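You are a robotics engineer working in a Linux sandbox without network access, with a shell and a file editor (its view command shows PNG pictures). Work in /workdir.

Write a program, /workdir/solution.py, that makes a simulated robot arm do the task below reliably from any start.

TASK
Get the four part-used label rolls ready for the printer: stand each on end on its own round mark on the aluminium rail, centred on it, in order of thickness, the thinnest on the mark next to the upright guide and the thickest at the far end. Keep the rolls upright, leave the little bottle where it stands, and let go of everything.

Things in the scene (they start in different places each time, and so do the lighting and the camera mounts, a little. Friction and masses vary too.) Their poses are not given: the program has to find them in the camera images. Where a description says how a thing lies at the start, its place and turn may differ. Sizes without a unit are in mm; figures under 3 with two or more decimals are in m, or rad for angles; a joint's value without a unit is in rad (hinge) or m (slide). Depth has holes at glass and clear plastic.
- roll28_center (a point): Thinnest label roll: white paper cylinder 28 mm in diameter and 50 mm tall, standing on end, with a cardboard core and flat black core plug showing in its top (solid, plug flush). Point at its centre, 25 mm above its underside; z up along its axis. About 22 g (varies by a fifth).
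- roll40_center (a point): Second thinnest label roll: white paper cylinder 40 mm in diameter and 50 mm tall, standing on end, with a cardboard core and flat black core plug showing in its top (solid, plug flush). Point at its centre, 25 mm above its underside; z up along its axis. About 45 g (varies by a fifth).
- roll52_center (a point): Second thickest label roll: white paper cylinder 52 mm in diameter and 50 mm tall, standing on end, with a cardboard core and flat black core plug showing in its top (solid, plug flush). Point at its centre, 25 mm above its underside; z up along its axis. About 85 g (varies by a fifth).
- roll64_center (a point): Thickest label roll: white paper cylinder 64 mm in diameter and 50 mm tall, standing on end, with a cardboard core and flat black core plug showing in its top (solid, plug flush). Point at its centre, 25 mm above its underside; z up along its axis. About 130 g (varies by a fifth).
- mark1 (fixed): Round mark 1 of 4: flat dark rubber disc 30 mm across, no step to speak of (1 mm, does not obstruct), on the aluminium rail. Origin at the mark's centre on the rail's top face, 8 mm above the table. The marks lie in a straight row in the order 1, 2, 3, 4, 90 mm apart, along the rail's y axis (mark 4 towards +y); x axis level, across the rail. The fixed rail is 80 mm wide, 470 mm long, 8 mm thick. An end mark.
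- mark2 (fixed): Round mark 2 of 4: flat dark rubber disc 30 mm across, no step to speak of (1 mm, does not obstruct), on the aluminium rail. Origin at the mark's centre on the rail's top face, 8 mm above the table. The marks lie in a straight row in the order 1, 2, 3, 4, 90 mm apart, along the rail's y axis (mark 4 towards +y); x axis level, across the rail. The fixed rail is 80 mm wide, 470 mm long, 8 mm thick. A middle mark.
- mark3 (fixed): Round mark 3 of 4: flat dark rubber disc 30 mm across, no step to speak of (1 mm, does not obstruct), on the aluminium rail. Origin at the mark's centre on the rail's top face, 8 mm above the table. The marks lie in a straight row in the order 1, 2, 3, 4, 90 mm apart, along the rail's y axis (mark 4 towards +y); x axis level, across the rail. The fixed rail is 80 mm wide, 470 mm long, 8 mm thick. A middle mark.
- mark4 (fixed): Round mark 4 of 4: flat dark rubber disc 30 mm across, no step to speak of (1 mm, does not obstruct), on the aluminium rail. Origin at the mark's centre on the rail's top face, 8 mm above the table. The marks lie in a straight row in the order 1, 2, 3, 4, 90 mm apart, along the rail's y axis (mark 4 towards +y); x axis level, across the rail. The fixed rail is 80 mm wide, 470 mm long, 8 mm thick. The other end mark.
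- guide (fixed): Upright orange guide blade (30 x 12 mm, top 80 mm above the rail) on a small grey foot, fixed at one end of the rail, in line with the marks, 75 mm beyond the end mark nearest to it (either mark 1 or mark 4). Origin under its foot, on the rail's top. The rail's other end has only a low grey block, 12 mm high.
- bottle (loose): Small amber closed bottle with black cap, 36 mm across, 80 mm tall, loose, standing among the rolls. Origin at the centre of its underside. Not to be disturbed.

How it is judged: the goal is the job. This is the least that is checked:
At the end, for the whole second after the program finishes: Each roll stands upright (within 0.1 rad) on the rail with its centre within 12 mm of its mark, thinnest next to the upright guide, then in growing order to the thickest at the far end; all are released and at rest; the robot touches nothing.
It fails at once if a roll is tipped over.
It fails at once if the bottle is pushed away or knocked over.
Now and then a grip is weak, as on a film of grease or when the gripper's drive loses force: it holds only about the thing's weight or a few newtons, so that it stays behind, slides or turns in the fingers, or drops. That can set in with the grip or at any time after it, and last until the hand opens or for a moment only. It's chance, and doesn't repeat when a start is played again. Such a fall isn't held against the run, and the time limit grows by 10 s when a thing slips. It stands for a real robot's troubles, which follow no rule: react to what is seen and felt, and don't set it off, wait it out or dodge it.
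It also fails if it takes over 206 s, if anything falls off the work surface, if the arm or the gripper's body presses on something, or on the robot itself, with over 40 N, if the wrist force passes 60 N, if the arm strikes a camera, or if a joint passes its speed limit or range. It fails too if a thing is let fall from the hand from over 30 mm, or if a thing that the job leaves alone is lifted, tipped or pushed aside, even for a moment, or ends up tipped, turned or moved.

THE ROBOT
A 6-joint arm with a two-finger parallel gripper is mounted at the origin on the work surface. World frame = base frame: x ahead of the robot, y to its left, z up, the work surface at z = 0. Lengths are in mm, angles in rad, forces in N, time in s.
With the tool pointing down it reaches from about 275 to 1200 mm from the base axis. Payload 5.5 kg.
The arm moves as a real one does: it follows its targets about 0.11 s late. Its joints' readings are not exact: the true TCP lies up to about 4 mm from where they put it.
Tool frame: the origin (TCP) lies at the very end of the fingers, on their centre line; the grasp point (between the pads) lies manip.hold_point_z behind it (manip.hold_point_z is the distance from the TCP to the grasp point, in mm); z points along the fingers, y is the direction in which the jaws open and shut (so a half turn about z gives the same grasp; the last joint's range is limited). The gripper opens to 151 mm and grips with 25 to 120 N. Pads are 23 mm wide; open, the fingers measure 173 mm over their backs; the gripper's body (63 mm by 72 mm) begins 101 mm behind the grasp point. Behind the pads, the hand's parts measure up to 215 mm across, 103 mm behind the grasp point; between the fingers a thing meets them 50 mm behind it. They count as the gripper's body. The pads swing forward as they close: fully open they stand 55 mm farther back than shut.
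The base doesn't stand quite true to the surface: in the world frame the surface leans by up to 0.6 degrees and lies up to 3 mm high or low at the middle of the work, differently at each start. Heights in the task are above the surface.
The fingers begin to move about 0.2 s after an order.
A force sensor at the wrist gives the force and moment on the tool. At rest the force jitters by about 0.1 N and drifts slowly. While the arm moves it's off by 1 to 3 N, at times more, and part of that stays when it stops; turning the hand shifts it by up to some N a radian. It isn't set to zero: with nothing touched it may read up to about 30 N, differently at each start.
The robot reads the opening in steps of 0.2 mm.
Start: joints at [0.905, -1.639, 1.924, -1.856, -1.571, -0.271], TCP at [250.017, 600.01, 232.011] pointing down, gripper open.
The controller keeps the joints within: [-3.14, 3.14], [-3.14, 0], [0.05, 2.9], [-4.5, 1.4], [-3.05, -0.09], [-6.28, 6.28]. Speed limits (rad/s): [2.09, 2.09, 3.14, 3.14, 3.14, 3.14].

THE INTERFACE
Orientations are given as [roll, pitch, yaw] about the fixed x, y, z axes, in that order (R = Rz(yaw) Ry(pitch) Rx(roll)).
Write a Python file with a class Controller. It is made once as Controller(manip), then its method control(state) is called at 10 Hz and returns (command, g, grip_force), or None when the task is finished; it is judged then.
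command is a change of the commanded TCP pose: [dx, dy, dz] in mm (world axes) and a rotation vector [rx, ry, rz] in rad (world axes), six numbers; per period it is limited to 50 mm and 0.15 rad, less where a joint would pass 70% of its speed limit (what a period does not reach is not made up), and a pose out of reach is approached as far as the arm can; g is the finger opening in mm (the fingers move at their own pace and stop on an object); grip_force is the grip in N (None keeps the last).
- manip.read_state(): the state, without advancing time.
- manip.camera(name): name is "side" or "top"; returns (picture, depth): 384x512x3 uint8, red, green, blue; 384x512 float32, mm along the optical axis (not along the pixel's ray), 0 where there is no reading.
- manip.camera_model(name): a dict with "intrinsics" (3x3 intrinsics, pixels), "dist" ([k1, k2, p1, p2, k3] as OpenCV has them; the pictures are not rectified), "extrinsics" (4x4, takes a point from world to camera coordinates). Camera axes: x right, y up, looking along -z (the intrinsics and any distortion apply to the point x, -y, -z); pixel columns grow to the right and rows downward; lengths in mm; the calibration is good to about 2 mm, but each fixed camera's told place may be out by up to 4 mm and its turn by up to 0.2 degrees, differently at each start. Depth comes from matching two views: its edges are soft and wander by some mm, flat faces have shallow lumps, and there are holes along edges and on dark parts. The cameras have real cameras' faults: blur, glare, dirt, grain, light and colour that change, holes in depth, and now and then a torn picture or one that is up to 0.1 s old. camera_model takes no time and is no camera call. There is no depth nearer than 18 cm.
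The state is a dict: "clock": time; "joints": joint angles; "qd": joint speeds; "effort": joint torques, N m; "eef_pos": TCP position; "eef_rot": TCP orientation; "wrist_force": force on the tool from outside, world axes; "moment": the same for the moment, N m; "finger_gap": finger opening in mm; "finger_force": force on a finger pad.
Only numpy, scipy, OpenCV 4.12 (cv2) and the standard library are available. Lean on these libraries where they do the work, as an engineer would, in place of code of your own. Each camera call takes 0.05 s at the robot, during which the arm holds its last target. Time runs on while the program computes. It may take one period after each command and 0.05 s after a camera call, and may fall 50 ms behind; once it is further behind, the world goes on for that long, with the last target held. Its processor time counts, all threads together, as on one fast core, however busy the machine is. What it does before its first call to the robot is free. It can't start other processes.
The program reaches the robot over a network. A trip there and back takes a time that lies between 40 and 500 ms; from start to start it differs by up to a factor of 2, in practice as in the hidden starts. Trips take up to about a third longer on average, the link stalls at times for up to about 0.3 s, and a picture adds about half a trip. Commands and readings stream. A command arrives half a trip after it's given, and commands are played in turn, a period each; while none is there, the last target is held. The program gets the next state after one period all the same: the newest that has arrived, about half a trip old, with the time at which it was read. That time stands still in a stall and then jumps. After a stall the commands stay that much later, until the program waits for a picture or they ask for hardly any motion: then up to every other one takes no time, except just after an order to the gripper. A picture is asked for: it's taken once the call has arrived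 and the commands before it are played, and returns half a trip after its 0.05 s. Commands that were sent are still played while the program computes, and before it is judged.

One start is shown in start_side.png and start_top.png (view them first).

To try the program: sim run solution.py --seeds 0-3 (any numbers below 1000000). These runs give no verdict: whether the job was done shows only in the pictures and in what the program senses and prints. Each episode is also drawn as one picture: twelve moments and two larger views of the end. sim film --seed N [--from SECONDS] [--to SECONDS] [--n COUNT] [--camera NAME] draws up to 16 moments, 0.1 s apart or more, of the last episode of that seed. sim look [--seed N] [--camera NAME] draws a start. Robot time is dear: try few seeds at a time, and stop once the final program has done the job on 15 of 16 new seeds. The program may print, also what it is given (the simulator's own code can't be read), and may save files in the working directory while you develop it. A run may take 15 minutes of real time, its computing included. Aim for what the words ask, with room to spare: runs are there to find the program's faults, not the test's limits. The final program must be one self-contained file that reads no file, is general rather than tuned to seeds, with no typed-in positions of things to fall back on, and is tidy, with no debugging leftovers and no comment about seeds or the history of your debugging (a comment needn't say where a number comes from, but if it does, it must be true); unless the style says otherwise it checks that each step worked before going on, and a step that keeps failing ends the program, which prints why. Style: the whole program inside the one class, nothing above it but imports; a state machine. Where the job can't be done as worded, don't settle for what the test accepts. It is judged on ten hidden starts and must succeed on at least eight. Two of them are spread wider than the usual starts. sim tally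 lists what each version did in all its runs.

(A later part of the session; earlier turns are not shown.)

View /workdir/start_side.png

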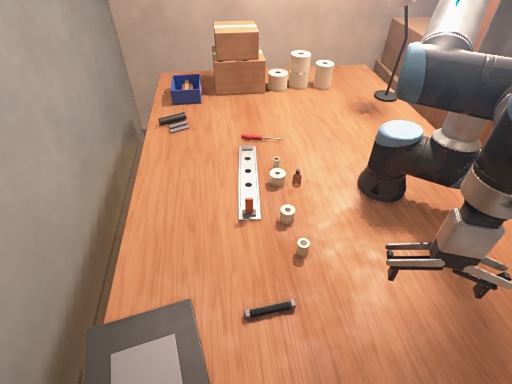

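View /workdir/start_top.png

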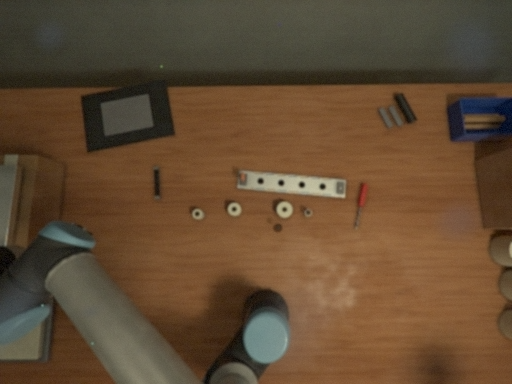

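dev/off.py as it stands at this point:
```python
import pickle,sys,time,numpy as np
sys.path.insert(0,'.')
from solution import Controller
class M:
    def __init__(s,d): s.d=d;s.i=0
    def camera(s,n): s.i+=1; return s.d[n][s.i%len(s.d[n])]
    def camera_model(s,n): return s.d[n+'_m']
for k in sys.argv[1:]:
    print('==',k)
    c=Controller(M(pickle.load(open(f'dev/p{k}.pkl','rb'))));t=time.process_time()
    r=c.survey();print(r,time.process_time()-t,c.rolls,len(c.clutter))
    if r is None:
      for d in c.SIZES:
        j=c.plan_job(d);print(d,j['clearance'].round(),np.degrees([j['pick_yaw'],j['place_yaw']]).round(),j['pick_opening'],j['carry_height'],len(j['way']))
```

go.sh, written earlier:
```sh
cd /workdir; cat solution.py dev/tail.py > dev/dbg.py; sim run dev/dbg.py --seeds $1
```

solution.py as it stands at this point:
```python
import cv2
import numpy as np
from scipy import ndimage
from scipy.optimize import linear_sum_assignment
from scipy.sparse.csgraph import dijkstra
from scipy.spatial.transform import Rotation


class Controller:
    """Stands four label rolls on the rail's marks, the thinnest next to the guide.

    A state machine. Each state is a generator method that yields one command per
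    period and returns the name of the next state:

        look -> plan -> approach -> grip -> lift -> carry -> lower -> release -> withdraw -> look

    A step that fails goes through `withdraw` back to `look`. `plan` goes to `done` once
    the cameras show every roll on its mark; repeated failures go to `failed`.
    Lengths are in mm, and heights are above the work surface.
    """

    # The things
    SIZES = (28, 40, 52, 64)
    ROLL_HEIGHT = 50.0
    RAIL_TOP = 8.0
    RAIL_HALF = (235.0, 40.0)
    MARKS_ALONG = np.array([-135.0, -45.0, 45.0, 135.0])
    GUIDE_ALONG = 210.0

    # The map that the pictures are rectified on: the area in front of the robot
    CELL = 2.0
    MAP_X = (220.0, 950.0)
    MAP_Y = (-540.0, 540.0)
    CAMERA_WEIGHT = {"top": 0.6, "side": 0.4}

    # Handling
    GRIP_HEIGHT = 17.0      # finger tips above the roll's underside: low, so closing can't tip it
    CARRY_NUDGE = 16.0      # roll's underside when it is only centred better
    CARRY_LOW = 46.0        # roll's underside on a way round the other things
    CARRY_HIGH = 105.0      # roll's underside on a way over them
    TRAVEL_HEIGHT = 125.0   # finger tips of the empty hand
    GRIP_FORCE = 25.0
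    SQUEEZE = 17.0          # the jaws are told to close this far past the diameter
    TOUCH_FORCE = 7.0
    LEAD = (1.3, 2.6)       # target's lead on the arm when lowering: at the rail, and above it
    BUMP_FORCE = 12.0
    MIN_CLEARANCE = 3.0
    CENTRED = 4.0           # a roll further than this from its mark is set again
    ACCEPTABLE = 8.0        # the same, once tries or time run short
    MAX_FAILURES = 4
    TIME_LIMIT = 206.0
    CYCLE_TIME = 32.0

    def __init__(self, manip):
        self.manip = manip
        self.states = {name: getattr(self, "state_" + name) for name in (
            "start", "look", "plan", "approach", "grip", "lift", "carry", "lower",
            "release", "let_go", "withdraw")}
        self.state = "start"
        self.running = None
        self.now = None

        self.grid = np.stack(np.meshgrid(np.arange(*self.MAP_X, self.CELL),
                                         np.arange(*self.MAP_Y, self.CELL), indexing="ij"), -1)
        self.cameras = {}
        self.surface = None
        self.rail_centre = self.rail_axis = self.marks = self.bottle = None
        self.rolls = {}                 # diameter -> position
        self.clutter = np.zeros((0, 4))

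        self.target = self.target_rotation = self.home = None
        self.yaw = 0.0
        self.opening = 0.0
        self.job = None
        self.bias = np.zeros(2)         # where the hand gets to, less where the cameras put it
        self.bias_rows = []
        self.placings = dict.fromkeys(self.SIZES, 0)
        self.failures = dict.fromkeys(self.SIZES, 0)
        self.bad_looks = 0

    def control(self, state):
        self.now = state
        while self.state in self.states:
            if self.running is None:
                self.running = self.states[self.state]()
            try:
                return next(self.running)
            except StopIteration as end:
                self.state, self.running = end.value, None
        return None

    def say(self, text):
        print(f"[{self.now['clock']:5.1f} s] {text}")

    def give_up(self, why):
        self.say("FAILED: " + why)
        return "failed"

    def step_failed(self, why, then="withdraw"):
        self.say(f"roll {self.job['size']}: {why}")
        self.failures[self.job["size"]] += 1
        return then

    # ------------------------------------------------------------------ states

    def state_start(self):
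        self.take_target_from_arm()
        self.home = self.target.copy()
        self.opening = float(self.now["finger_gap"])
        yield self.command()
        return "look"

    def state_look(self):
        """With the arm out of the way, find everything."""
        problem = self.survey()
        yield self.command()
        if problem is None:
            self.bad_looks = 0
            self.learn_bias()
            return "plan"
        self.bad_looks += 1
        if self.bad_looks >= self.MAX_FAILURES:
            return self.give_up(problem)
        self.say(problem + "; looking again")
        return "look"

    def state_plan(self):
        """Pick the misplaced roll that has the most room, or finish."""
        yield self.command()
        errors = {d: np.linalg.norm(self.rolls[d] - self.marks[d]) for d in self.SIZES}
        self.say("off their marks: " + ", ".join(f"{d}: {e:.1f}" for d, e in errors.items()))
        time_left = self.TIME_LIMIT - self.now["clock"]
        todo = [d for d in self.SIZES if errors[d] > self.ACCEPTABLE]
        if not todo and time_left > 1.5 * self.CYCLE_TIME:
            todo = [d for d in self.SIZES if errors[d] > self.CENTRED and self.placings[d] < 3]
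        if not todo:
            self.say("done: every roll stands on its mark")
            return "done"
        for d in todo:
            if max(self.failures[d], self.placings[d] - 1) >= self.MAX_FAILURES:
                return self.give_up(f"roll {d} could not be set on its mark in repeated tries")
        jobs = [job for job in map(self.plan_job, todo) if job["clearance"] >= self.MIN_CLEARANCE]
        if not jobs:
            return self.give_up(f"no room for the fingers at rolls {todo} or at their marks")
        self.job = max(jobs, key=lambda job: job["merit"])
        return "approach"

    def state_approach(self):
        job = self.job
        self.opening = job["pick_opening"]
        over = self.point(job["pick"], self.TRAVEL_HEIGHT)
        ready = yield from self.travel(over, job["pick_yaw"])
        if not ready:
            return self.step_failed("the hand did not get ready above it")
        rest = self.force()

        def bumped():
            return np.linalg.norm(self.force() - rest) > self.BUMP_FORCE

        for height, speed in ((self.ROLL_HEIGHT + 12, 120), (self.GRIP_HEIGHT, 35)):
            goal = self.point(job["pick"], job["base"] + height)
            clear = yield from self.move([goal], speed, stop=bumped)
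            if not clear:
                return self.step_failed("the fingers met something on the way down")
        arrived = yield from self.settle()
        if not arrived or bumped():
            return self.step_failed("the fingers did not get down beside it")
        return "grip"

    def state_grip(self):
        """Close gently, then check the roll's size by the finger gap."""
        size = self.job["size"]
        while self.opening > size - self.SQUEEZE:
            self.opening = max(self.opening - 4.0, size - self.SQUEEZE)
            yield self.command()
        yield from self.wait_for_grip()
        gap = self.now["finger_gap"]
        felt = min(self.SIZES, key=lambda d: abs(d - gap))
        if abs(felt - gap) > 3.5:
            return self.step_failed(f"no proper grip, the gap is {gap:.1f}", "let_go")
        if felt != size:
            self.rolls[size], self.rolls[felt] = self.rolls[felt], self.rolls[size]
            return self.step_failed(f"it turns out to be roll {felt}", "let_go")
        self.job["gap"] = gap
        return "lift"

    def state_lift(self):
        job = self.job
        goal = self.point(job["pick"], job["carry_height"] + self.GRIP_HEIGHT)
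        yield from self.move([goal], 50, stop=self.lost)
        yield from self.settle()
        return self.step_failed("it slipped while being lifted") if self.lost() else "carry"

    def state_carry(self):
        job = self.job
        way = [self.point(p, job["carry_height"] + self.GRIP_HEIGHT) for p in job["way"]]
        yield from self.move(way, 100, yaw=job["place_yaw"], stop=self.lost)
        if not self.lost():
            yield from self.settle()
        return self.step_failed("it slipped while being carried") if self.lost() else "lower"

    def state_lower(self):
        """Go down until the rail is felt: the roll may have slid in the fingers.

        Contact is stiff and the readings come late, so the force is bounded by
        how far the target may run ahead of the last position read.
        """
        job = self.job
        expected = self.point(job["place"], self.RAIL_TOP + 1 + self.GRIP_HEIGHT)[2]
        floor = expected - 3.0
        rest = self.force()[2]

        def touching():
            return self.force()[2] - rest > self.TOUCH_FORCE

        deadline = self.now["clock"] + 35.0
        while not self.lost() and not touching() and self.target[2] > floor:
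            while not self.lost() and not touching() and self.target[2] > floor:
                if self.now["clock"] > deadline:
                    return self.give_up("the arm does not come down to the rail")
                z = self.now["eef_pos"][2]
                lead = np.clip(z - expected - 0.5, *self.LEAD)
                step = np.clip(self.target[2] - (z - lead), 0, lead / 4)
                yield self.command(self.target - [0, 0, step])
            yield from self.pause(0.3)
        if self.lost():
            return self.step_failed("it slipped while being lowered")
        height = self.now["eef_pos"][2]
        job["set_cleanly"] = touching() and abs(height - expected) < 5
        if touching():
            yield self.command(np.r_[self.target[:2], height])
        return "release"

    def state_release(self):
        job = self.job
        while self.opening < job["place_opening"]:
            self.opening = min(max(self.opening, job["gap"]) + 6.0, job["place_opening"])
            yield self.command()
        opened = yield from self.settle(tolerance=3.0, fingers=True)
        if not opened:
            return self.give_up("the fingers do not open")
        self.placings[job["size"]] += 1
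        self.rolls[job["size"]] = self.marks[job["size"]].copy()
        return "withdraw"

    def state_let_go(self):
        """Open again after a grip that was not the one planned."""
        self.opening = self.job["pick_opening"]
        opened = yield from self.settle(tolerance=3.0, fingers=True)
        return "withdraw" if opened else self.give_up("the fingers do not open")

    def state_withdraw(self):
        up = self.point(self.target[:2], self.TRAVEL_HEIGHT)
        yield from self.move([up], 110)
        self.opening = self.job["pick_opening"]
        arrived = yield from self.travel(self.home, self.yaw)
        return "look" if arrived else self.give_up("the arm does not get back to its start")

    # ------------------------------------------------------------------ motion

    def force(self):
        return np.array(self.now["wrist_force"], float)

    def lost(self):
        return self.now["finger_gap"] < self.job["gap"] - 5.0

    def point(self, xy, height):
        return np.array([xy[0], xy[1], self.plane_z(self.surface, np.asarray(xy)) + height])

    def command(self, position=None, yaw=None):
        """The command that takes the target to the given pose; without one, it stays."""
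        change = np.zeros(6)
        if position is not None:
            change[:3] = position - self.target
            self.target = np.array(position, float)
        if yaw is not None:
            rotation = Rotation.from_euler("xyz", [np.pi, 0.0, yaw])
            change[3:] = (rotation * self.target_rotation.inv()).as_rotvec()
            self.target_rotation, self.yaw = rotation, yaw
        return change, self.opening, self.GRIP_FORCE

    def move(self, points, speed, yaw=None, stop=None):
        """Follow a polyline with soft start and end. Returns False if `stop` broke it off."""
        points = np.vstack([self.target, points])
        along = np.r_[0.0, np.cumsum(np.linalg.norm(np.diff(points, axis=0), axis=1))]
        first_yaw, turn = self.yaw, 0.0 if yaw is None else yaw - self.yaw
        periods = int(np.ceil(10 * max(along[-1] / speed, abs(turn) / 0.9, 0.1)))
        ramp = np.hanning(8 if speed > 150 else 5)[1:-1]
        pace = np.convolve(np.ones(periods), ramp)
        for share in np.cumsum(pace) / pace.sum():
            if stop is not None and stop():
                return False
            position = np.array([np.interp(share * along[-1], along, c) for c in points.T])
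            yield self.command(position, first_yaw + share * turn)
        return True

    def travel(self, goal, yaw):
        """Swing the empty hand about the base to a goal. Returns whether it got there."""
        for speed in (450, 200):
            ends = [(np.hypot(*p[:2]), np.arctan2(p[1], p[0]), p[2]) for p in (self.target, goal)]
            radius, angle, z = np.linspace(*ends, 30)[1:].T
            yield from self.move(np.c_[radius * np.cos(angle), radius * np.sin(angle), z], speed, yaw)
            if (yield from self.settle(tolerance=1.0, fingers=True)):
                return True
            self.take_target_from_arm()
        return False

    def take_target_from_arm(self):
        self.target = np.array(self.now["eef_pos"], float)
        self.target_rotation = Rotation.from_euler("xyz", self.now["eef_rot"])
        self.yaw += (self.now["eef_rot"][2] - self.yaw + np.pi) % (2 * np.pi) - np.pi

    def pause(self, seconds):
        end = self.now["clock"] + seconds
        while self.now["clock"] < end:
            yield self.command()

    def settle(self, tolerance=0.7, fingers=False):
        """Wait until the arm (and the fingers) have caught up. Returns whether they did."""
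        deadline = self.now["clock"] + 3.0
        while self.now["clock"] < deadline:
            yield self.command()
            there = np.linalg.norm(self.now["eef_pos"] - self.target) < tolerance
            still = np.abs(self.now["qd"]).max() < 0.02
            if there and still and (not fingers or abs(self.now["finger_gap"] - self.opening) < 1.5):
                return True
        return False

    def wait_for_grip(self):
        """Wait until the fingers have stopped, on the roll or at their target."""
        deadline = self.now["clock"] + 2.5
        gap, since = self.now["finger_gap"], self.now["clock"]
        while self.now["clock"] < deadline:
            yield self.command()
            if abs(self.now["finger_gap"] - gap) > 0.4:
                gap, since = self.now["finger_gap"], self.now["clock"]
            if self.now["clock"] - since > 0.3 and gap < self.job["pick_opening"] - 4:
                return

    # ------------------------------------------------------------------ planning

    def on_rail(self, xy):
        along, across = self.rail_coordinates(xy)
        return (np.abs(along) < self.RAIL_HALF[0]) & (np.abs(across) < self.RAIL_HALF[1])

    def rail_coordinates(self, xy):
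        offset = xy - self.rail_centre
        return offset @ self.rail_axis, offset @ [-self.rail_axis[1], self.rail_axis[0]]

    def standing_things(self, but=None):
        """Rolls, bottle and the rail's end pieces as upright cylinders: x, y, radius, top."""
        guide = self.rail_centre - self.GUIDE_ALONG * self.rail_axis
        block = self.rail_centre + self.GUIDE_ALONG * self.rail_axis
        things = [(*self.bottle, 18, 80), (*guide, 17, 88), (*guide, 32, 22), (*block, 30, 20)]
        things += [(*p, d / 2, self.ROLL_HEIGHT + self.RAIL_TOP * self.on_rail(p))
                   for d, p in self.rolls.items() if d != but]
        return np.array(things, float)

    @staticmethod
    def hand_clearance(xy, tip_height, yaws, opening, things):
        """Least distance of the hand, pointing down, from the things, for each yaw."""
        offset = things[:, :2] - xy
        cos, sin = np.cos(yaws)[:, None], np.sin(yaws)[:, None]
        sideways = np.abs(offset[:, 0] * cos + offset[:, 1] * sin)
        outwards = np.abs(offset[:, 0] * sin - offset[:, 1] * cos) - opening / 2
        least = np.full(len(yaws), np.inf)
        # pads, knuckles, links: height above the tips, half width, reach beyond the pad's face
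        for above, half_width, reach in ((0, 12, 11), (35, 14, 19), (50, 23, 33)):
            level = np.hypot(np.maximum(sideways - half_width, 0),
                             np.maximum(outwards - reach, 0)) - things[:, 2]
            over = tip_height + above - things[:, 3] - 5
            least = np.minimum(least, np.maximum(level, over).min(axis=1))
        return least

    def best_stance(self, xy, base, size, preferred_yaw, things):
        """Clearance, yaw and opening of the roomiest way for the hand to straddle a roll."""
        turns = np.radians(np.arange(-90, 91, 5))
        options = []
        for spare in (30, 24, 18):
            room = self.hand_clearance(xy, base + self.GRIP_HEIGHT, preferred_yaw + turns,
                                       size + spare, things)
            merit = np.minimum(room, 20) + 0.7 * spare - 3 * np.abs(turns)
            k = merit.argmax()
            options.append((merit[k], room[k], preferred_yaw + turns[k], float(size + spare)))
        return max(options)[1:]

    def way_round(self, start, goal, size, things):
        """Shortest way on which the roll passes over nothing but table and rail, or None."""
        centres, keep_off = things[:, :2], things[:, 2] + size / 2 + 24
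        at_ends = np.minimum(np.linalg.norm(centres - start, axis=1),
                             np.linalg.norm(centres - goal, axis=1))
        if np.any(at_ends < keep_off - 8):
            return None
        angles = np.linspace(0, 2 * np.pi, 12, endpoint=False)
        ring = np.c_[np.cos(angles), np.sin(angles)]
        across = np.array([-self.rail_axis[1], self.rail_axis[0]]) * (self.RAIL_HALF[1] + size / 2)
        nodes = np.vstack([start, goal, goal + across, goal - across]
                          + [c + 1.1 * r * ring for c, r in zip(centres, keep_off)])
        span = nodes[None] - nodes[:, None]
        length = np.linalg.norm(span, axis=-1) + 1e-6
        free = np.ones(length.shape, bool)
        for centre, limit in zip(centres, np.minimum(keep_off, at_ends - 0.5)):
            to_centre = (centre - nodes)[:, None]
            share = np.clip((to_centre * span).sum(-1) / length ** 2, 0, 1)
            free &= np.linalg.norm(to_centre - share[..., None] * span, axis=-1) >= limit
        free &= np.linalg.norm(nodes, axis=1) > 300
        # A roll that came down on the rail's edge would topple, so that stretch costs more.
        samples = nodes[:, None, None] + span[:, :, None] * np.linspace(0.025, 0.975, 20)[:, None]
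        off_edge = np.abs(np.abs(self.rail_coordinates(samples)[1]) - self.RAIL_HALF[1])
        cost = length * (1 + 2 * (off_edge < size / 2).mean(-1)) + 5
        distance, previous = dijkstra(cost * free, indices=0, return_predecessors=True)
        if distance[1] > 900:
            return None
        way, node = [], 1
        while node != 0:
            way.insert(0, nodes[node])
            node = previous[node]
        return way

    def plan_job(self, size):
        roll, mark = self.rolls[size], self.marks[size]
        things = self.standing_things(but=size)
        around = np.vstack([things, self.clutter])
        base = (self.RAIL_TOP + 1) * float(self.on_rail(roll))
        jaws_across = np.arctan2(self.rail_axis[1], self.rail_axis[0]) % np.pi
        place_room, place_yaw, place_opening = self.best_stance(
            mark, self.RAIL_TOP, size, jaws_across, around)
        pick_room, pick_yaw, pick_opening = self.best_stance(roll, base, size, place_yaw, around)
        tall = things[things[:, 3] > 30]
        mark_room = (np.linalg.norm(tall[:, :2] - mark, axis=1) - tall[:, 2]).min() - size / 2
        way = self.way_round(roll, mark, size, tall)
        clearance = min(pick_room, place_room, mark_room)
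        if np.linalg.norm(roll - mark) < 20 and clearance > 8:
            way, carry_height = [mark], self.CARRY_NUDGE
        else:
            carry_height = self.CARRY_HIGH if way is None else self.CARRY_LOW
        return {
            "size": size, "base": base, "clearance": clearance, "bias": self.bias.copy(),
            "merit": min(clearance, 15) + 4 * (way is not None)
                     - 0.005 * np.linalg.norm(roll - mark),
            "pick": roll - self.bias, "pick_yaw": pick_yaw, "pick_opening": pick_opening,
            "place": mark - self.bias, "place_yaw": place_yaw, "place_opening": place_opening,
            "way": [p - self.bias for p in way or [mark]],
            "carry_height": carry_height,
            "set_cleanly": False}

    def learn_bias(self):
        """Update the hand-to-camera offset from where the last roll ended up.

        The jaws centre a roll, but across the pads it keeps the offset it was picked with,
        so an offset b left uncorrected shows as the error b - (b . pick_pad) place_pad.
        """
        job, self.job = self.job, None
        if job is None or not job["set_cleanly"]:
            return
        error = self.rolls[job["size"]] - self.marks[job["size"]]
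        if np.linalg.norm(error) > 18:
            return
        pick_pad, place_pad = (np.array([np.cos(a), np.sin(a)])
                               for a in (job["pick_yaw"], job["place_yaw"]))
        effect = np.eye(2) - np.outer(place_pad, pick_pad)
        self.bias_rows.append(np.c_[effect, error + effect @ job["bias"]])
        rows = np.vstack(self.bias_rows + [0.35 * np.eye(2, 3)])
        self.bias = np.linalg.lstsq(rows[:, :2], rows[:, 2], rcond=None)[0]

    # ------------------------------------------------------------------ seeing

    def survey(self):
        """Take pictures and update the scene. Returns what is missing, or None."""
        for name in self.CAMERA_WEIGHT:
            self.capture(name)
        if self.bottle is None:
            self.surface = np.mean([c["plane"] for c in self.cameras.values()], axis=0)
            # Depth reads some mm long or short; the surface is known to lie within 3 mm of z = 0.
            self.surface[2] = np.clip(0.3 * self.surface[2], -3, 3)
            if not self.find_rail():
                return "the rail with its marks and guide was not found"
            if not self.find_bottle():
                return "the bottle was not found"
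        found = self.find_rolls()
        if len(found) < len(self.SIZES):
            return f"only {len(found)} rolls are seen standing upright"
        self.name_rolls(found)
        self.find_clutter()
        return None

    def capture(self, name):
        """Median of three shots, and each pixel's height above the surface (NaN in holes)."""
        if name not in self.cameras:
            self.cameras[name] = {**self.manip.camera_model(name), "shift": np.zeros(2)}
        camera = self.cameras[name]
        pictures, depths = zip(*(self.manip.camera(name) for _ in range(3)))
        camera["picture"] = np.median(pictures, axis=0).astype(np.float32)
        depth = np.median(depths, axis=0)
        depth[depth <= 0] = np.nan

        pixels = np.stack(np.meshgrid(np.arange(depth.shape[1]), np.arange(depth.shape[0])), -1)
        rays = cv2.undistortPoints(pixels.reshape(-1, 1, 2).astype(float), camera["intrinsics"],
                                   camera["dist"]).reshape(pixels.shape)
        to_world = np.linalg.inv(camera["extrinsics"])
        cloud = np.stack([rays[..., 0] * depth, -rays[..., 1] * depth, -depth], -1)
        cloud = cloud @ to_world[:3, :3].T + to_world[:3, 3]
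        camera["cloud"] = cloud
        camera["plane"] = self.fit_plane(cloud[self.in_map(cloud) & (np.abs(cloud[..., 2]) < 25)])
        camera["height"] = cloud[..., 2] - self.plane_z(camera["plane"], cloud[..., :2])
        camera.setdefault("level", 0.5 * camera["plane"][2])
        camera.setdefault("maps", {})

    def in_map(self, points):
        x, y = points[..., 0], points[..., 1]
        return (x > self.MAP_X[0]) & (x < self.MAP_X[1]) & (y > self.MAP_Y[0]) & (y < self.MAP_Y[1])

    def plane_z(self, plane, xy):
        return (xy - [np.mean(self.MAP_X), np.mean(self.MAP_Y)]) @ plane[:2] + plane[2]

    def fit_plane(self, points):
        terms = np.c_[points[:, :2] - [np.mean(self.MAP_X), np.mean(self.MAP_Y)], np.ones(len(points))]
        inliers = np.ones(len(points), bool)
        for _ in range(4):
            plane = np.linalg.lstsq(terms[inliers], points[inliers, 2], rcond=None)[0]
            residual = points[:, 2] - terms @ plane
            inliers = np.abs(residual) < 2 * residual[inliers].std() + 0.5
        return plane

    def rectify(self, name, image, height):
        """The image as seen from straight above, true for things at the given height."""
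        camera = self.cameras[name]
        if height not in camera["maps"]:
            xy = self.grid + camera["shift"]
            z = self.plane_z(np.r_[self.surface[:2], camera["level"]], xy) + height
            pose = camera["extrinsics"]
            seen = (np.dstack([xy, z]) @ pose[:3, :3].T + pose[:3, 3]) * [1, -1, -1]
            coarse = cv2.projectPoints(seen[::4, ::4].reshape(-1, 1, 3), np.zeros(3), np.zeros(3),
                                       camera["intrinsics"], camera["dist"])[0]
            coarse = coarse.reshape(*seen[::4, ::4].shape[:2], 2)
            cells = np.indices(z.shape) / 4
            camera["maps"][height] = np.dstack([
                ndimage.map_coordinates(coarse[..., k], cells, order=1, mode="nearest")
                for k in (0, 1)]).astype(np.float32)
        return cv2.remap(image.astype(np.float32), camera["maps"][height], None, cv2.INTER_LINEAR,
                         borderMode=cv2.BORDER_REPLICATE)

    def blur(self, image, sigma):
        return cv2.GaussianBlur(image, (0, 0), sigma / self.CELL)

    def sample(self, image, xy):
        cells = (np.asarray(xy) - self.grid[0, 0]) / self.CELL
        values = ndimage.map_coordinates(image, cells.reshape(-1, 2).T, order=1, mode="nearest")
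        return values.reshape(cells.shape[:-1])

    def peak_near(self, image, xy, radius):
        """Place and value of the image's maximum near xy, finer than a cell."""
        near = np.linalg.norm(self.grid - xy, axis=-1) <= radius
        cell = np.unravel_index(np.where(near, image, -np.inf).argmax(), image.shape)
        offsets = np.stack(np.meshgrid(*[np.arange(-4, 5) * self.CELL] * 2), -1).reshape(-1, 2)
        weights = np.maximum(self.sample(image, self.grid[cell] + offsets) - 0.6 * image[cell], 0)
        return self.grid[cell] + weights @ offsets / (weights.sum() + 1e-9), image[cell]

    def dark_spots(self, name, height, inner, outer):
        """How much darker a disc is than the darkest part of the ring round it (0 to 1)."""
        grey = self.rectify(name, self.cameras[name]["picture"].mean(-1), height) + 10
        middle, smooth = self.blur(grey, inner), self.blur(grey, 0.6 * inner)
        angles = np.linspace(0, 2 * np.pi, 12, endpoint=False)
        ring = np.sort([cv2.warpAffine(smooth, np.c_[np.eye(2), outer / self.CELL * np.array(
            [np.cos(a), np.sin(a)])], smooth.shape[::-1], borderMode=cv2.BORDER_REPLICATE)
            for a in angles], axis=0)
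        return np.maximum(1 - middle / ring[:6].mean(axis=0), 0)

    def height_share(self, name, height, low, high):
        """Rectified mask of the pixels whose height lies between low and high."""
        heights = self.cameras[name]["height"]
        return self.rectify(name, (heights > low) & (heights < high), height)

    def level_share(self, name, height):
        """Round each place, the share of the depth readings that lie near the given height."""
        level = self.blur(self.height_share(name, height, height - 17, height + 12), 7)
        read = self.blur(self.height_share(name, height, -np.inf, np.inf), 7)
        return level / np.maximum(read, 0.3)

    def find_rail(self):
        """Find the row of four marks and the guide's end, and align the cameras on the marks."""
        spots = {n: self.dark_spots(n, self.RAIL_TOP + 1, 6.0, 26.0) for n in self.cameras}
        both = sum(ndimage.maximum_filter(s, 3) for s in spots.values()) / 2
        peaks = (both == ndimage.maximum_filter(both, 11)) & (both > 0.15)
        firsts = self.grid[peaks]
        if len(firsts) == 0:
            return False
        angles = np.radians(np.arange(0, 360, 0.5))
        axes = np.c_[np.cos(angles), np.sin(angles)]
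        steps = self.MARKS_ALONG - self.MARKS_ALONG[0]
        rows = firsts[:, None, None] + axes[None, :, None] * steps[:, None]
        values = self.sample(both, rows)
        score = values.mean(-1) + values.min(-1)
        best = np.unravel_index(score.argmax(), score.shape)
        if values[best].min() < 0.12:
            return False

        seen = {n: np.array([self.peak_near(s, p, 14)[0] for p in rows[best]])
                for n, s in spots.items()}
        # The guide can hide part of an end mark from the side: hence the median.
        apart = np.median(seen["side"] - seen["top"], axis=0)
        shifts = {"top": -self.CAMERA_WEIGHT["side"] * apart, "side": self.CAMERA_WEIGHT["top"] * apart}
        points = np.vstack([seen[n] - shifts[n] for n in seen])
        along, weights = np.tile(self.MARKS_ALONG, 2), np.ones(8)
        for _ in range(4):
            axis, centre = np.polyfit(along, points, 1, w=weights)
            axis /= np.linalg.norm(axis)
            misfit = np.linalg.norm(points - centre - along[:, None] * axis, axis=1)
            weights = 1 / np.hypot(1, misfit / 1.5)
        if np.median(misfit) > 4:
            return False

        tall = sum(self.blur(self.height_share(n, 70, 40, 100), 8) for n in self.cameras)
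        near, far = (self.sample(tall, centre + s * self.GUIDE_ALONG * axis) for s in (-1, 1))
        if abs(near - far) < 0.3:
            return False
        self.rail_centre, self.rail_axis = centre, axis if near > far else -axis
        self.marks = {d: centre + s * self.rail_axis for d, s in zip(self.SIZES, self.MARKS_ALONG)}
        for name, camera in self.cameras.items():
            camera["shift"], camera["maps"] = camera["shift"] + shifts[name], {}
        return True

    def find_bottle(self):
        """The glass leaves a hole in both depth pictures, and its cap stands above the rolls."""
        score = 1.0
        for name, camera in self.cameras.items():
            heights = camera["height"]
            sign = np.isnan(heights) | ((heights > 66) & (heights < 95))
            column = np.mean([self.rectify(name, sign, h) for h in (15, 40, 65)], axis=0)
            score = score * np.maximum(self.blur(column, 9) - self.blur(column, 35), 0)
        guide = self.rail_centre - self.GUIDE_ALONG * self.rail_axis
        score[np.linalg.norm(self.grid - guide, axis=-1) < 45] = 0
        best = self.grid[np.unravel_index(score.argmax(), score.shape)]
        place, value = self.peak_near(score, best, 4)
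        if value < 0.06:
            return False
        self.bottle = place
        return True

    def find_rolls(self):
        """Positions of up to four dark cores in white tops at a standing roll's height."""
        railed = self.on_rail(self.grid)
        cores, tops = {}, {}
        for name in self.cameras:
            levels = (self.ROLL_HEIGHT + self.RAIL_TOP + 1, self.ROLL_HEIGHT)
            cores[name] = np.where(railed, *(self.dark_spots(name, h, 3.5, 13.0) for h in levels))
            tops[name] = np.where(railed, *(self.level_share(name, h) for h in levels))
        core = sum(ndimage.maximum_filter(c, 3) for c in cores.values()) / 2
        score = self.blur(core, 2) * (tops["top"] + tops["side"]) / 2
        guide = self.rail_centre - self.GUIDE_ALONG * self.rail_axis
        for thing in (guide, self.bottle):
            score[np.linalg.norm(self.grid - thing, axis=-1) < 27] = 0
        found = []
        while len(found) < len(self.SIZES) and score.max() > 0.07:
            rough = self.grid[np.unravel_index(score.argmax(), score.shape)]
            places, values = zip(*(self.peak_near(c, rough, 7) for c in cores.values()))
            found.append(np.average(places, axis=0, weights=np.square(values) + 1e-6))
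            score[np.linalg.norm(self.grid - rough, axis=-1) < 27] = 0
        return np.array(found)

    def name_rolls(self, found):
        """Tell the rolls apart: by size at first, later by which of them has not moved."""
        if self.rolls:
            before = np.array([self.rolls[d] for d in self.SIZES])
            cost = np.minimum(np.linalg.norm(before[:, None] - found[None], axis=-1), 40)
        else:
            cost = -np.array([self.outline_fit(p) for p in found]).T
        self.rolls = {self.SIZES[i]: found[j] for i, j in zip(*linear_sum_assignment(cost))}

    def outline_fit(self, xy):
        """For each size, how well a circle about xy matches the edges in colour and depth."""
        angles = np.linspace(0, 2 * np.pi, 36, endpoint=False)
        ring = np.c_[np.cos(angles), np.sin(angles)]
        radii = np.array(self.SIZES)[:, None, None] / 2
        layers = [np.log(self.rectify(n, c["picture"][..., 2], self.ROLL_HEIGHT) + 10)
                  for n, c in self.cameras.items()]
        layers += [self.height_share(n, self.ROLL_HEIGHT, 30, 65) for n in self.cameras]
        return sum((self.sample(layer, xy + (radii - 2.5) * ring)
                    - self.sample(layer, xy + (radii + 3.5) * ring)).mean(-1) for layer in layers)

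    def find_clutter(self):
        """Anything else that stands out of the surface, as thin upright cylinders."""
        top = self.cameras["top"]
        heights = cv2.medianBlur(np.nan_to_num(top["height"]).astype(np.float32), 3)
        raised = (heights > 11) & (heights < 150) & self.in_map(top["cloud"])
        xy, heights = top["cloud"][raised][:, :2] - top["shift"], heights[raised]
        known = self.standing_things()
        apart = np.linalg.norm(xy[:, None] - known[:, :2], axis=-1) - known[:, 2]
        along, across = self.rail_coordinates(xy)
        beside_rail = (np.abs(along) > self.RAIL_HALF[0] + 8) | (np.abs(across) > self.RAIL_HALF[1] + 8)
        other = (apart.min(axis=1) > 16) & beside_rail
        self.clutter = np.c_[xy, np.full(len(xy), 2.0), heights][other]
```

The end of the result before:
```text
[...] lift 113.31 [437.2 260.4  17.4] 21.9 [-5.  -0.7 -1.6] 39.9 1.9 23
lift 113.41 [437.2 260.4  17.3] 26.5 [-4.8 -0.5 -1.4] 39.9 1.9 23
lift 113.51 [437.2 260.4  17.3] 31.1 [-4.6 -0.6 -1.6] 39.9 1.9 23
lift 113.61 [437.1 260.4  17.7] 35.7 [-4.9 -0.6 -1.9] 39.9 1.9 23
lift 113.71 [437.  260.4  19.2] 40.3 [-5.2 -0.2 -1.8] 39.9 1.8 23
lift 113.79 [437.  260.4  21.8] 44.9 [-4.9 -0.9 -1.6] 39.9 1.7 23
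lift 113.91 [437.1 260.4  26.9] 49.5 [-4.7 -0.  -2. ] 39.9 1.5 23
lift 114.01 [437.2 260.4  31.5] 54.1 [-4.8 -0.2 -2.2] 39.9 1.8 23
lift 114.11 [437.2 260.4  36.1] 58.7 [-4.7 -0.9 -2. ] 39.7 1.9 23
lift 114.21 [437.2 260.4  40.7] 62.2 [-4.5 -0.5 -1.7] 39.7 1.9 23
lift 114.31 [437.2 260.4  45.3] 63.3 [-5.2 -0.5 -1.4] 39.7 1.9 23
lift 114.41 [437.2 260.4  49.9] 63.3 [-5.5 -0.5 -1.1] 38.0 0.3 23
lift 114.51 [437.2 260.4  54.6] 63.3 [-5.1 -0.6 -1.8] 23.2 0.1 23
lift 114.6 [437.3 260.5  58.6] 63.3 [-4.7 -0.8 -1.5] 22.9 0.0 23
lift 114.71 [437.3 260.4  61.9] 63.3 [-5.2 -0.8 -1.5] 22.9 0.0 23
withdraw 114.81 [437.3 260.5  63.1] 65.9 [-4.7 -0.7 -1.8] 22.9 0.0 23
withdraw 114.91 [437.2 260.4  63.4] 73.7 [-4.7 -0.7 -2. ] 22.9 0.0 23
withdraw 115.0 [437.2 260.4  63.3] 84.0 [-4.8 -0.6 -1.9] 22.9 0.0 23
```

```bash
cd /workdir; cat > dev/cl.py <<'E'
import pickle,sys,numpy as np,cv2
sys.path.insert(0,'.')
from solution import Controller
class M:
    def camera(s,n): s.i+=1; return s.d[n][s.i%3]
    def camera_model(s,n): return s.d[n+'_m']
rows=[]
for k in sys.argv[1:]:
    L,looks=pickle.load(open(f'dev/r{k}.pkl','rb'));m=M();m.i=0;c=Controller(m)
    for i,d in enumerate(looks[:5]):
        m.d=d;c.survey()
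        if i in(0,4):
            im=c.rectify('top',c.cameras['top']['picture'],10.).astype(np.uint8)[...,::-1].copy()
            for x,y,r,h in c.clutter: cv2.circle(im,(int((y+540)/2),int((x-220)/2)),0,(255,0,0) if h<20 else (0,0,255))
            rows.append(im[::-1,::-1])
cv2.imwrite('dev/all.png',np.vstack([np.hstack(rows[i:i+2]) for i in range(0,len(rows),2)]))
E
python3 dev/cl.py 10299 33633 29714
```

View /workdir/dev/all.png

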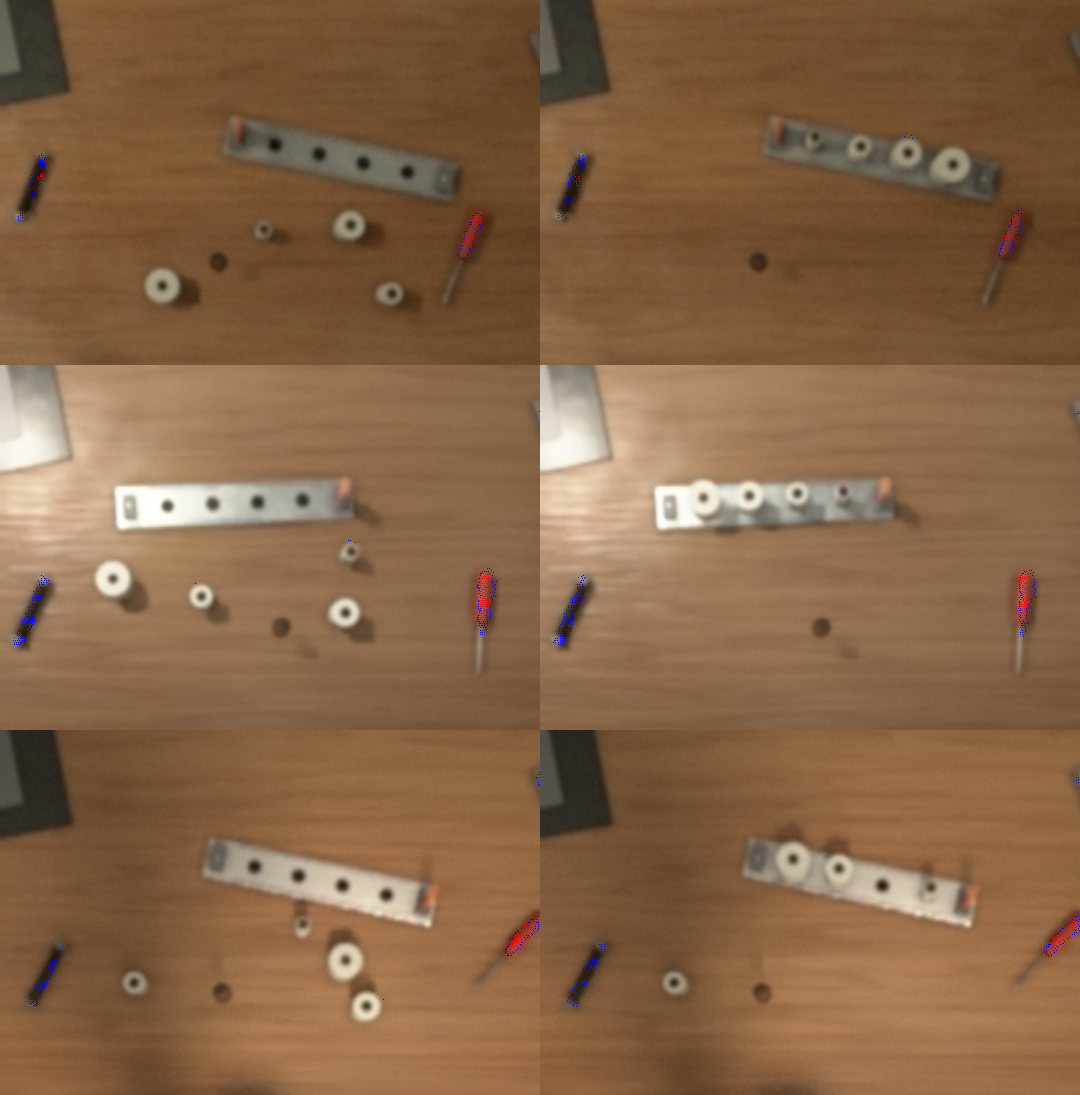

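```bash
cd /workdir; python3 - <<'E'
s=open('solution.py').read()
def rep(a,b):
    global s
    assert s.count(a)==1,a
    s=s.replace(a,b)
a=s.index('    def find_clutter')
s=s[:a]+'''    def find_clutter(self):
        """Anything else that stands out of the surface, as thin upright cylinders."""
        top = self.cameras["top"]
        heights = cv2.medianBlur(np.nan_to_num(top["height"]).astype(np.float32), 3)
        xy = np.nan_to_num(top["cloud"][..., :2]) - top["shift"]
        along, across = self.rail_coordinates(xy)
        other = (heights > 11) & (heights < 150) & self.in_map(xy)
        other &= (np.abs(along) > self.RAIL_HALF[0] + 8) | (np.abs(across) > self.RAIL_HALF[1] + 8)
        for x, y, radius, _ in self.standing_things():
            other &= np.linalg.norm(xy - [x, y], axis=-1) > radius + 16
        # Soft depth edges leave specks behind the rolls; a real thing is a larger patch.
        patches, _ = ndimage.label(other)
        other &= np.bincount(patches.ravel())[patches] >= 12
        self.clutter = np.c_[xy[other], np.full(other.sum(), 2.0), heights[other]]
'''
rep('"release", "let_go", "withdraw")}','"release", "regrip", "let_go", "withdraw")}')
rep('''        self.job["gap"] = gap
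''','''        if self.now["finger_force"] < 0.6 * self.GRIP_FORCE:
            return self.step_failed("the grip is weak", "regrip")
        self.job["gap"] = gap
''')
rep('''    def state_let_go(self):
        """Open again after a grip that was not the one planned."""
        self.opening = self.job["pick_opening"]
        opened = yield from self.settle(tolerance=3.0, fingers=True)
''','''    def state_regrip(self):
        """The roll still stands where it did: open and close on it again."""
        opened = yield from self.open_fingers(self.job["pick_opening"])
        if not opened:
            return self.give_up("the fingers do not open")
        return "grip" if self.failures[self.job["size"]] < self.MAX_FAILURES else "withdraw"

    def state_let_go(self):
        """Open again after a grip that was not the one planned."""
        opened = yield from self.open_fingers(self.job["pick_opening"])
''')
rep('''        while self.opening < job["place_opening"]:
            self.opening = min(max(self.opening, job["gap"]) + 6.0, job["place_opening"])
            yield self.command()
        opened = yield from self.settle(tolerance=3.0, fingers=True)
''','''        opened = yield from self.open_fingers(job["place_opening"])
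''')
rep('''    def wait_for_grip(self):''','''    def open_fingers(self, opening):
        """Open gently. Returns whether the fingers got there."""
        self.opening = self.now["finger_gap"]
        while self.opening < opening:
            self.opening = min(self.opening + 8.0, opening)
            yield self.command()
        return (yield from self.settle(tolerance=3.0, fingers=True))

    def wait_for_grip(self):''')
rep("MAX_FAILURES = 4","MAX_FAILURES = 5")
rep('''        yield from self.settle()
        return self.step_failed("it slipped while being lifted") if self.lost() else "carry"
''','''        lifted = self.lost() or (yield from self.settle())
        if self.lost():
            return self.step_failed("it slipped while being lifted")
        return "carry" if lifted else self.give_up("the arm does not lift the roll")
''')
rep('''        yield from self.move(way, 100, yaw=job["place_yaw"], stop=self.lost)
        if not self.lost():
            yield from self.settle()
        return self.step_failed("it slipped while being carried") if self.lost() else "lower"
''','''        yield from self.move(way, 100, yaw=job["place_yaw"], stop=self.lost)
        if job["carry_height"] > self.CARRY_LOW:
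            goal = self.point(job["place"], self.CARRY_LOW + self.GRIP_HEIGHT)
            yield from self.move([goal], 50, stop=self.lost)
        arrived = self.lost() or (yield from self.settle())
        if self.lost():
            return self.step_failed("it slipped while being carried")
        return "lower" if arrived else self.give_up("the arm does not get to the mark")
''')
rep("self.RAIL_TOP + 1 + self.GRIP_HEIGHT","self.RAIL_TOP + self.GRIP_HEIGHT")
rep("floor = expected - 3.0","floor = expected - 2.5")
rep('''lead = np.clip(z - expected - 0.5, *self.LEAD)''','''lead = np.clip(z - expected - 0.5, *self.LEAD)''')
rep("LEAD = (1.3, 2.6)","LEAD = (1.3, 2.8)")
rep('touching() and abs(height - expected) < 5','abs(height - expected) < 5')
rep('(self.RAIL_TOP + 1) * float(self.on_rail(roll))','self.RAIL_TOP * float(self.on_rail(roll))')
rep('''        centres, keep_off = things[:, :2], things[:, 2] + size / 2 + 24
''','''        # The fingers pass over other rolls, but not over the bottle or the guide.
        margin = np.where(things[:, 3] > self.CARRY_LOW + self.GRIP_HEIGHT, 30, 22)
        centres, keep_off = things[:, :2], things[:, 2] + size / 2 + margin
''')
rep("distance[1] > 900","distance[1] > 1300")
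rep('''        seen = {n: np.array([self.peak_near(s, p, 14)[0] for p in rows[best]])
                for n, s in spots.items()}
        # The guide can hide part of an end mark from the side: hence the median.
        apart = np.median(seen["side"] - seen["top"], axis=0)
''','''        seen, clear = {}, {}
        for name, image in spots.items():
            places, contrasts = zip(*(self.peak_near(image, p, 14) for p in rows[best]))
            seen[name], clear[name] = np.array(places), np.array(contrasts) > 0.15
        in_both = clear["side"] & clear["top"]
        # The guide can hide part of an end mark from the side: hence the median.
        apart = np.zeros(2)
        if in_both.sum() >= 2:
            apart = np.median((seen["side"] - seen["top"])[in_both], axis=0)
''')
rep('''        points = np.vstack([seen[n] - shifts[n] for n in seen])
        along, weights = np.tile(self.MARKS_ALONG, 2), np.ones(8)
''','''        points = np.vstack([(seen[n] - shifts[n])[clear[n]] for n in seen])
        along = np.concatenate([self.MARKS_ALONG[clear[n]] for n in seen])
        if len(set(along)) < 3:
            return False
        weights = np.ones(len(along))
''')
open('solution.py','w').write(s)
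E
sed -i 's/,26)/,25)/' dev/tail.py; python3 dev/off.py 0 1 2 3 4 5 | cut -c1-60; bash dev/go.sh 10-17
```

```text
== 0
None 0.763659013 {28: array([448.69681336, 118.71747576]), 4
28 22.0 [46. 76.] 58.0 46.0 2
40 108.0 [76. 76.] 70.0 46.0 1
52 84.0 [76. 76.] 82.0 46.0 1
64 27.0 [76. 76.] 94.0 46.0 2
== 1
None 0.7621614299999999 {28: array([483.31003629,   9.795390
28 31.0 [78. 78.] 58.0 46.0 1
40 66.0 [78. 78.] 70.0 46.0 4
52 71.0 [78. 78.] 82.0 46.0 1
64 33.0 [78. 78.] 94.0 46.0 4
== 2
None 0.7701400179999998 {28: array([551.49109365, -66.726920
28 31.0 [78. 78.] 58.0 46.0 2
40 35.0 [78. 78.] 70.0 46.0 2
52 20.0 [63. 78.] 82.0 46.0 5
64 22.0 [68. 78.] 94.0 46.0 5
== 3
None 0.7637711600000001 {28: array([ 565.85968537, -158.8353
28 29.0 [92. 92.] 58.0 46.0 2
40 110.0 [92. 92.] 70.0 46.0 1
52 29.0 [92. 92.] 82.0 46.0 2
64 33.0 [92. 92.] 94.0 46.0 2
== 4
None 0.7759309229999998 {28: array([477.95321148, 297.704932
28 20.0 [133. 103.] 58.0 46.0 2
40 21.0 [113. 103.] 70.0 46.0 1
52 26.0 [103. 103.] 82.0 46.0 2
64 27.0 [103. 103.] 94.0 46.0 2
== 5
None 0.794285951 {28: array([416.4242619 , 270.05861397]), 4
28 20.0 [84. 84.] 58.0 46.0 3
40 33.0 [84. 84.] 70.0 46.0 2
52 39.0 [84. 84.] 82.0 46.0 2
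64 33.0 [84. 84.] 94.0 46.0 2
seed 10: ran (138.82 s, 1.59 s of it while the program computed)
  peaks (forces smoothed over 0.04 s; joint_speed as a share of its limit): {'wrist_N': 50.52, 'joint_speed': 0.45}
  printed:
    /workdir/dev/r1042.pkl
    [  4.8 s] off their marks: 28: 437.7, 40: 267.9, 52: 469.3, 64: 270.7
      job 40 clr 36 yaw [80. 80.] open 70.0 h 46.0 bias [0. 0.]
      touch dz 1.0 True t 27.0
    [ 36.7 s] off their marks: 28: 437.6, 40: 1.3, 52: 469.3, 64: 270.7
      job 64 clr 33 yaw [80. 80.] open 94.0 h 46.0 bias [ 0.9 -0.2]
      touch dz -0.1 True t 59.7
    [ 69.1 s] off their marks: 28: 437.6, 40: 1.3, 52: 469.3, 64: 2.1
      job 28 clr 31 yaw [80. 80.] open 58.0 h 46.0 bias [ 0.5 -0.1]
      touch dz 1.5 True t 92.6
    [102.4 s] off their marks: 28: 1.6, 40: 1.3, 52: 469.3, 64: 2.2
      job 52 clr 34 yaw [80. 80.] open 82.0 h 46.0 bias [ 0.9 -0.2]
       ~ lift 111.3 51.6 6.5 [ 334. -344.   16.]
       ~ lift 111.6 50.7 26.1 [ 334. -344.   22.]
      touch dz 2.6 True t 127.4
    [137.1 s] off their marks: 28: 1.6, 40: 1.3, 52: 2.8, 64: 2.3
    [137.1 s] done: every roll stands on its mark
seed 11: ran (135.07 s, 1.59 s of it while the program computed)
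  peaks (forces smoothed over 0.04 s; joint_speed as a share of its limit): {'wrist_N': 25.18, 'joint_speed': 0.47}
  printed:
    /workdir/dev/r42662.pkl
    [  4.9 s] off their marks: 28: 256.1, 40: 275.9, 52: 233.6, 64: 136.9
      job 64 clr 27 yaw [77. 77.] open 94.0 h 46.0 bias [0. 0.]
      touch dz 0.4 True t 25.3
    [ 34.5 s] off their marks: 28: 256.2, 40: 275.8, 52: 234.2, 64: 3.0
      job 52 clr 33 yaw [77. 77.] open 82.0 h 46.0 bias [-2.3  0.6]
      touch dz 0.3 True t 56.4
    [ 65.9 s] off their marks: 28: 256.4, 40: 275.8, 52: 1.7, 64: 2.9
      job 28 clr 31 yaw [77. 77.] open 58.0 h 46.0 bias [-2.1  0.5]
      touch dz -0.3 True t 89.8
    [ 99.5 s] off their marks: 28: 1.6, 40: 275.7, 52: 1.8, 64: 2.9
      job 40 clr 42 yaw [77. 77.] open 70.0 h 46.0 bias [-1.6  0.4]
      touch dz -0.0 True t 123.8
    [133.3 s] off their marks: 28: 1.6, 40: 0.6, 52: 1.6, 64: 3.0
    [133.3 s] done: every roll stands on its mark
seed 12: ran (119.42 s, 1.52 s of it while the program computed)
  peaks (forces smoothed over 0.04 s; joint_speed as a share of its limit): {'wrist_N': 22.81, 'joint_speed': 0.46}
  printed:
    /workdir/dev/r16594.pkl
    [  3.6 s] off their marks: 28: 235.9, 40: 184.3, 52: 208.3, 64: 273.3
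      job 40 clr 38 yaw [81. 81.] open 70.0 h 46.0 bias [0. 0.]
      touch dz -0.2 True t 23.4
    [ 31.6 s] off their marks: 28: 236.0, 40: 2.5, 52: 208.3, 64: 273.3
      job 52 clr 20 yaw [101.  81.] open 82.0 h 46.0 bias [ 1.9 -0.3]
      touch dz 0.1 True t 50.8
    [ 58.8 s] off their marks: 28: 235.9, 40: 2.6, 52: 0.3, 64: 273.4
      job 28 clr 20 yaw [76. 81.] open 58.0 h 46.0 bias [ 1.8 -0.4]
      touch dz -0.4 True t 79.9
    [ 88.4 s] off their marks: 28: 2.7, 40: 2.5, 52: 0.4, 64: 273.4
      job 64 clr 31 yaw [81. 81.] open 94.0 h 46.0 bias [ 1.7 -0.3]
      touch dz -0.6 True t 109.9
    [117.9 s] off their marks: 28: 2.6, 40: 2.5, 52: 0.3, 64: 1.7
    [117.9 s] done: every roll stands on its mark
seed 13: ran (128.57 s, 1.61 s of it while the program computed)
  peaks (forces smoothed over 0.04 s; joint_speed as a share of its limit): {'wrist_N': 33.27, 'joint_speed': 0.47}
  printed:
    /workdir/dev/r34026.pkl
    [  4.3 s] off their marks: 28: 134.5, 40: 232.4, 52: 146.1, 64: 210.2
      job 28 clr 31 yaw [83. 83.] open 58.0 h 46.0 bias [0. 0.]
      touch dz -0.1 True t 24.9
    [ 33.5 s] off their marks: 28: 1.5, 40: 232.4, 52: 146.1, 64: 210.2
      job 52 clr 21 yaw [53. 53.] open 82.0 h 46.0 bias [ 0.5 -0.1]
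      touch dz 0.2 True t 54.4
    [ 63.4 s] off their marks: 28: 1.4, 40: 232.5, 52: 2.0, 64: 210.3
      job 64 clr 20 yaw [78. 78.] open 94.0 h 46.0 bias [0.4 1.2]
      touch dz -0.0 True t 86.3
    [ 95.4 s] off their marks: 28: 1.4, 40: 232.4, 52: 2.0, 64: 1.4
      job 40 clr 23 yaw [53. 83.] open 70.0 h 46.0 bias [1.  1.5]
      touch dz -0.2 True t 118.2
    [126.9 s] off their marks: 28: 1.5, 40: 1.1, 52: 2.0, 64: 1.4
    [126.9 s] done: every roll stands on its mark
seed 14: ran (146.91 s, 1.58 s of it while the program computed)
  peaks (forces smoothed over 0.04 s; joint_speed as a share of its limit): {'wrist_N': 28.87, 'joint_speed': 0.42}
  printed:
    /workdir/dev/r9393.pkl
    [  5.2 s] off their marks: 28: 220.1, 40: 345.4, 52: 373.6, 64: 240.2
      job 28 clr 31 yaw [100. 100.] open 58.0 h 46.0 bias [0. 0.]
      touch dz -0.1 True t 28.7
    [ 38.8 s] off their marks: 28: 2.3, 40: 345.5, 52: 373.7, 64: 240.2
      job 64 clr 33 yaw [100. 100.] open 94.0 h 46.0 bias [0.1 0. ]
      touch dz -0.0 True t 62.8
    [ 73.5 s] off their marks: 28: 2.3, 40: 345.5, 52: 373.7, 64: 2.9
      job 40 clr 55 yaw [100. 100.] open 70.0 h 46.0 bias [0.7 0.1]
      touch dz 0.0 True t 99.4
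    [109.5 s] off their marks: 28: 2.4, 40: 2.8, 52: 373.6, 64: 3.0
      job 52 clr 29 yaw [100. 100.] open 82.0 h 46.0 bias [0.8 0.1]
      touch dz 0.0 True t 134.6
    [145.1 s] off their marks: 28: 2.5, 40: 2.8, 52: 0.3, 64: 2.9
    [145.1 s] done: every roll stands on its mark
seed 15: ran (161.93 s, 1.84 s of it while the program computed)
  peaks (forces smoothed over 0.04 s; joint_speed as a share of its limit): {'wrist_N': 21.75, 'joint_speed': 0.43}
  printed:
    /workdir/dev/r34835.pkl
    [  5.2 s] off their marks: 28: 249.4, 40: 293.5, 52: 170.3, 64: 255.0
      job 52 clr 22 yaw [47. 77.] open 82.0 h 46.0 bias [0. 0.]
      touch dz 0.4 True t 27.2
    [ 37.4 s] off their marks: 28: 249.4, 40: 293.5, 52: 4.8, 64: 255.0
      job 28 clr 27 yaw [77. 77.] open 58.0 h 46.0 bias [-3.   2.5]
      touch dz 0.2 True t 60.4
    [ 70.1 s] off their marks: 28: 1.4, 40: 293.5, 52: 4.8, 64: 255.0
      job 64 clr 33 yaw [77. 77.] open 94.0 h 46.0 bias [-3.2  2.5]
      touch dz -0.1 True t 94.2
    [104.6 s] off their marks: 28: 1.4, 40: 293.5, 52: 4.7, 64: 1.6
      job 40 clr 37 yaw [77. 77.] open 70.0 h 46.0 bias [-2.9  2.6]
      touch dz 0.4 True t 127.5
    [137.5 s] off their marks: 28: 1.4, 40: 1.5, 52: 4.8, 64: 1.6
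      job 52 clr 31 yaw [77. 77.] open 82.0 h 16.0 bias [-2.8  2.6]
      touch dz 0.1 True t 150.2
    [160.2 s] off their marks: 28: 1.4, 40: 1.6, 52: 0.6, 64: 1.6
    [160.2 s] done: every roll stands on its mark
seed 16: ran (140.52 s, 1.53 s of it while the program computed)
  peaks (forces smoothed over 0.04 s; joint_speed as a share of its limit): {'wrist_N': 26.3, 'joint_speed': 0.44}
  printed:
    /workdir/dev/r47072.pkl
    [  4.9 s] off their marks: 28: 194.6, 40: 126.6, 52: 113.7, 64: 363.0
      job 52 clr 24 yaw [76. 86.] open 82.0 h 46.0 bias [0. 0.]
       ~ lower 18.7 51.4 13.3 [ 565. -159.   57.]
      touch dz -2.1 True t 27.4
    [ 37.4 s] off their marks: 28: 194.4, 40: 126.6, 52: 2.3, 64: 363.0
      job 40 clr 40 yaw [86. 86.] open 70.0 h 46.0 bias [ 1.8 -0. ]
      touch dz -0.1 True t 60.3
    [ 70.2 s] off their marks: 28: 194.4, 40: 0.8, 52: 2.3, 64: 363.0
      job 28 clr 31 yaw [86. 86.] open 58.0 h 46.0 bias [ 1.9 -0. ]
      touch dz -0.1 True t 94.7
    [104.4 s] off their marks: 28: 0.3, 40: 0.9, 52: 2.3, 64: 362.9
      job 64 clr 26 yaw [86. 86.] open 94.0 h 46.0 bias [ 2. -0.]
      touch dz -0.2 True t 128.5
    [138.8 s] off their marks: 28: 0.3, 40: 0.8, 52: 2.3, 64: 1.1
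    [138.8 s] done: every roll stands on its mark
seed 17: ran (137.61 s, 1.82 s of it while the program computed)
  peaks (forces smoothed over 0.04 s; joint_speed as a share of its limit): {'wrist_N': 23.96, 'joint_speed': 0.45}
  printed:
    /workdir/dev/r37469.pkl
    [  3.7 s] off their marks: 28: 318.8, 40: 275.9, 52: 211.8, 64: 266.0
      job 64 clr 29 yaw [86. 86.] open 94.0 h 46.0 bias [0. 0.]
       ~ lift 12.1 63.1 17.9 [447. -94.  46.]
      touch dz -2.1 True t 25.2
    [ 33.4 s] off their marks: 28: 318.8, 40: 275.9, 52: 211.8, 64: 3.2
      job 40 clr 105 yaw [86. 86.] open 70.0 h 46.0 bias [-1.8  0.1]
       ~ lift 42.6 39.7 5.9 [ 410. -258.   53.]
       ~ lift 42.8 30.1 0.0 [ 410. -259.   59.]
    [ 42.9 s] roll 40: it slipped while being lifted
    [ 50.2 s] off their marks: 28: 318.9, 40: 271.5, 52: 211.7, 64: 3.2
      job 40 clr 101 yaw [86. 86.] open 70.0 h 46.0 bias [-1.8  0.1]
      touch dz -0.4 True t 71.3
    [ 79.5 s] off their marks: 28: 318.9, 40: 3.1, 52: 211.7, 64: 3.1
      job 28 clr 22 yaw [16. 86.] open 58.0 h 46.0 bias [-1.4  0.1]
      touch dz 0.1 True t 100.2
    [108.8 s] off their marks: 28: 2.6, 40: 3.1, 52: 211.7, 64: 3.2
      job 52 clr 31 yaw [86. 86.] open 82.0 h 46.0 bias [-1.   3.1]
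      touch dz -0.0 True t 127.9
    [136.0 s] off their marks: 28: 2.6, 40: 3.1, 52: 1.1, 64: 3.1
    [136.0 s] done: every roll stands on its mark
seed 10 drawn, picture: /workdir/pics/film_24_10.png
seed 11 drawn, picture: /workdir/pics/film_24_11.png
seed 12 drawn, picture: /workdir/pics/film_24_12.png
seed 13 drawn, picture: /workdir/pics/film_24_13.png
seed 14 drawn, picture: /workdir/pics/film_24_14.png
seed 15 drawn, picture: /workdir/pics/film_24_15.png
seed 16 drawn, picture: /workdir/pics/film_24_16.png
seed 17 drawn, picture: /workdir/pics/film_24_17.png
8 run
```

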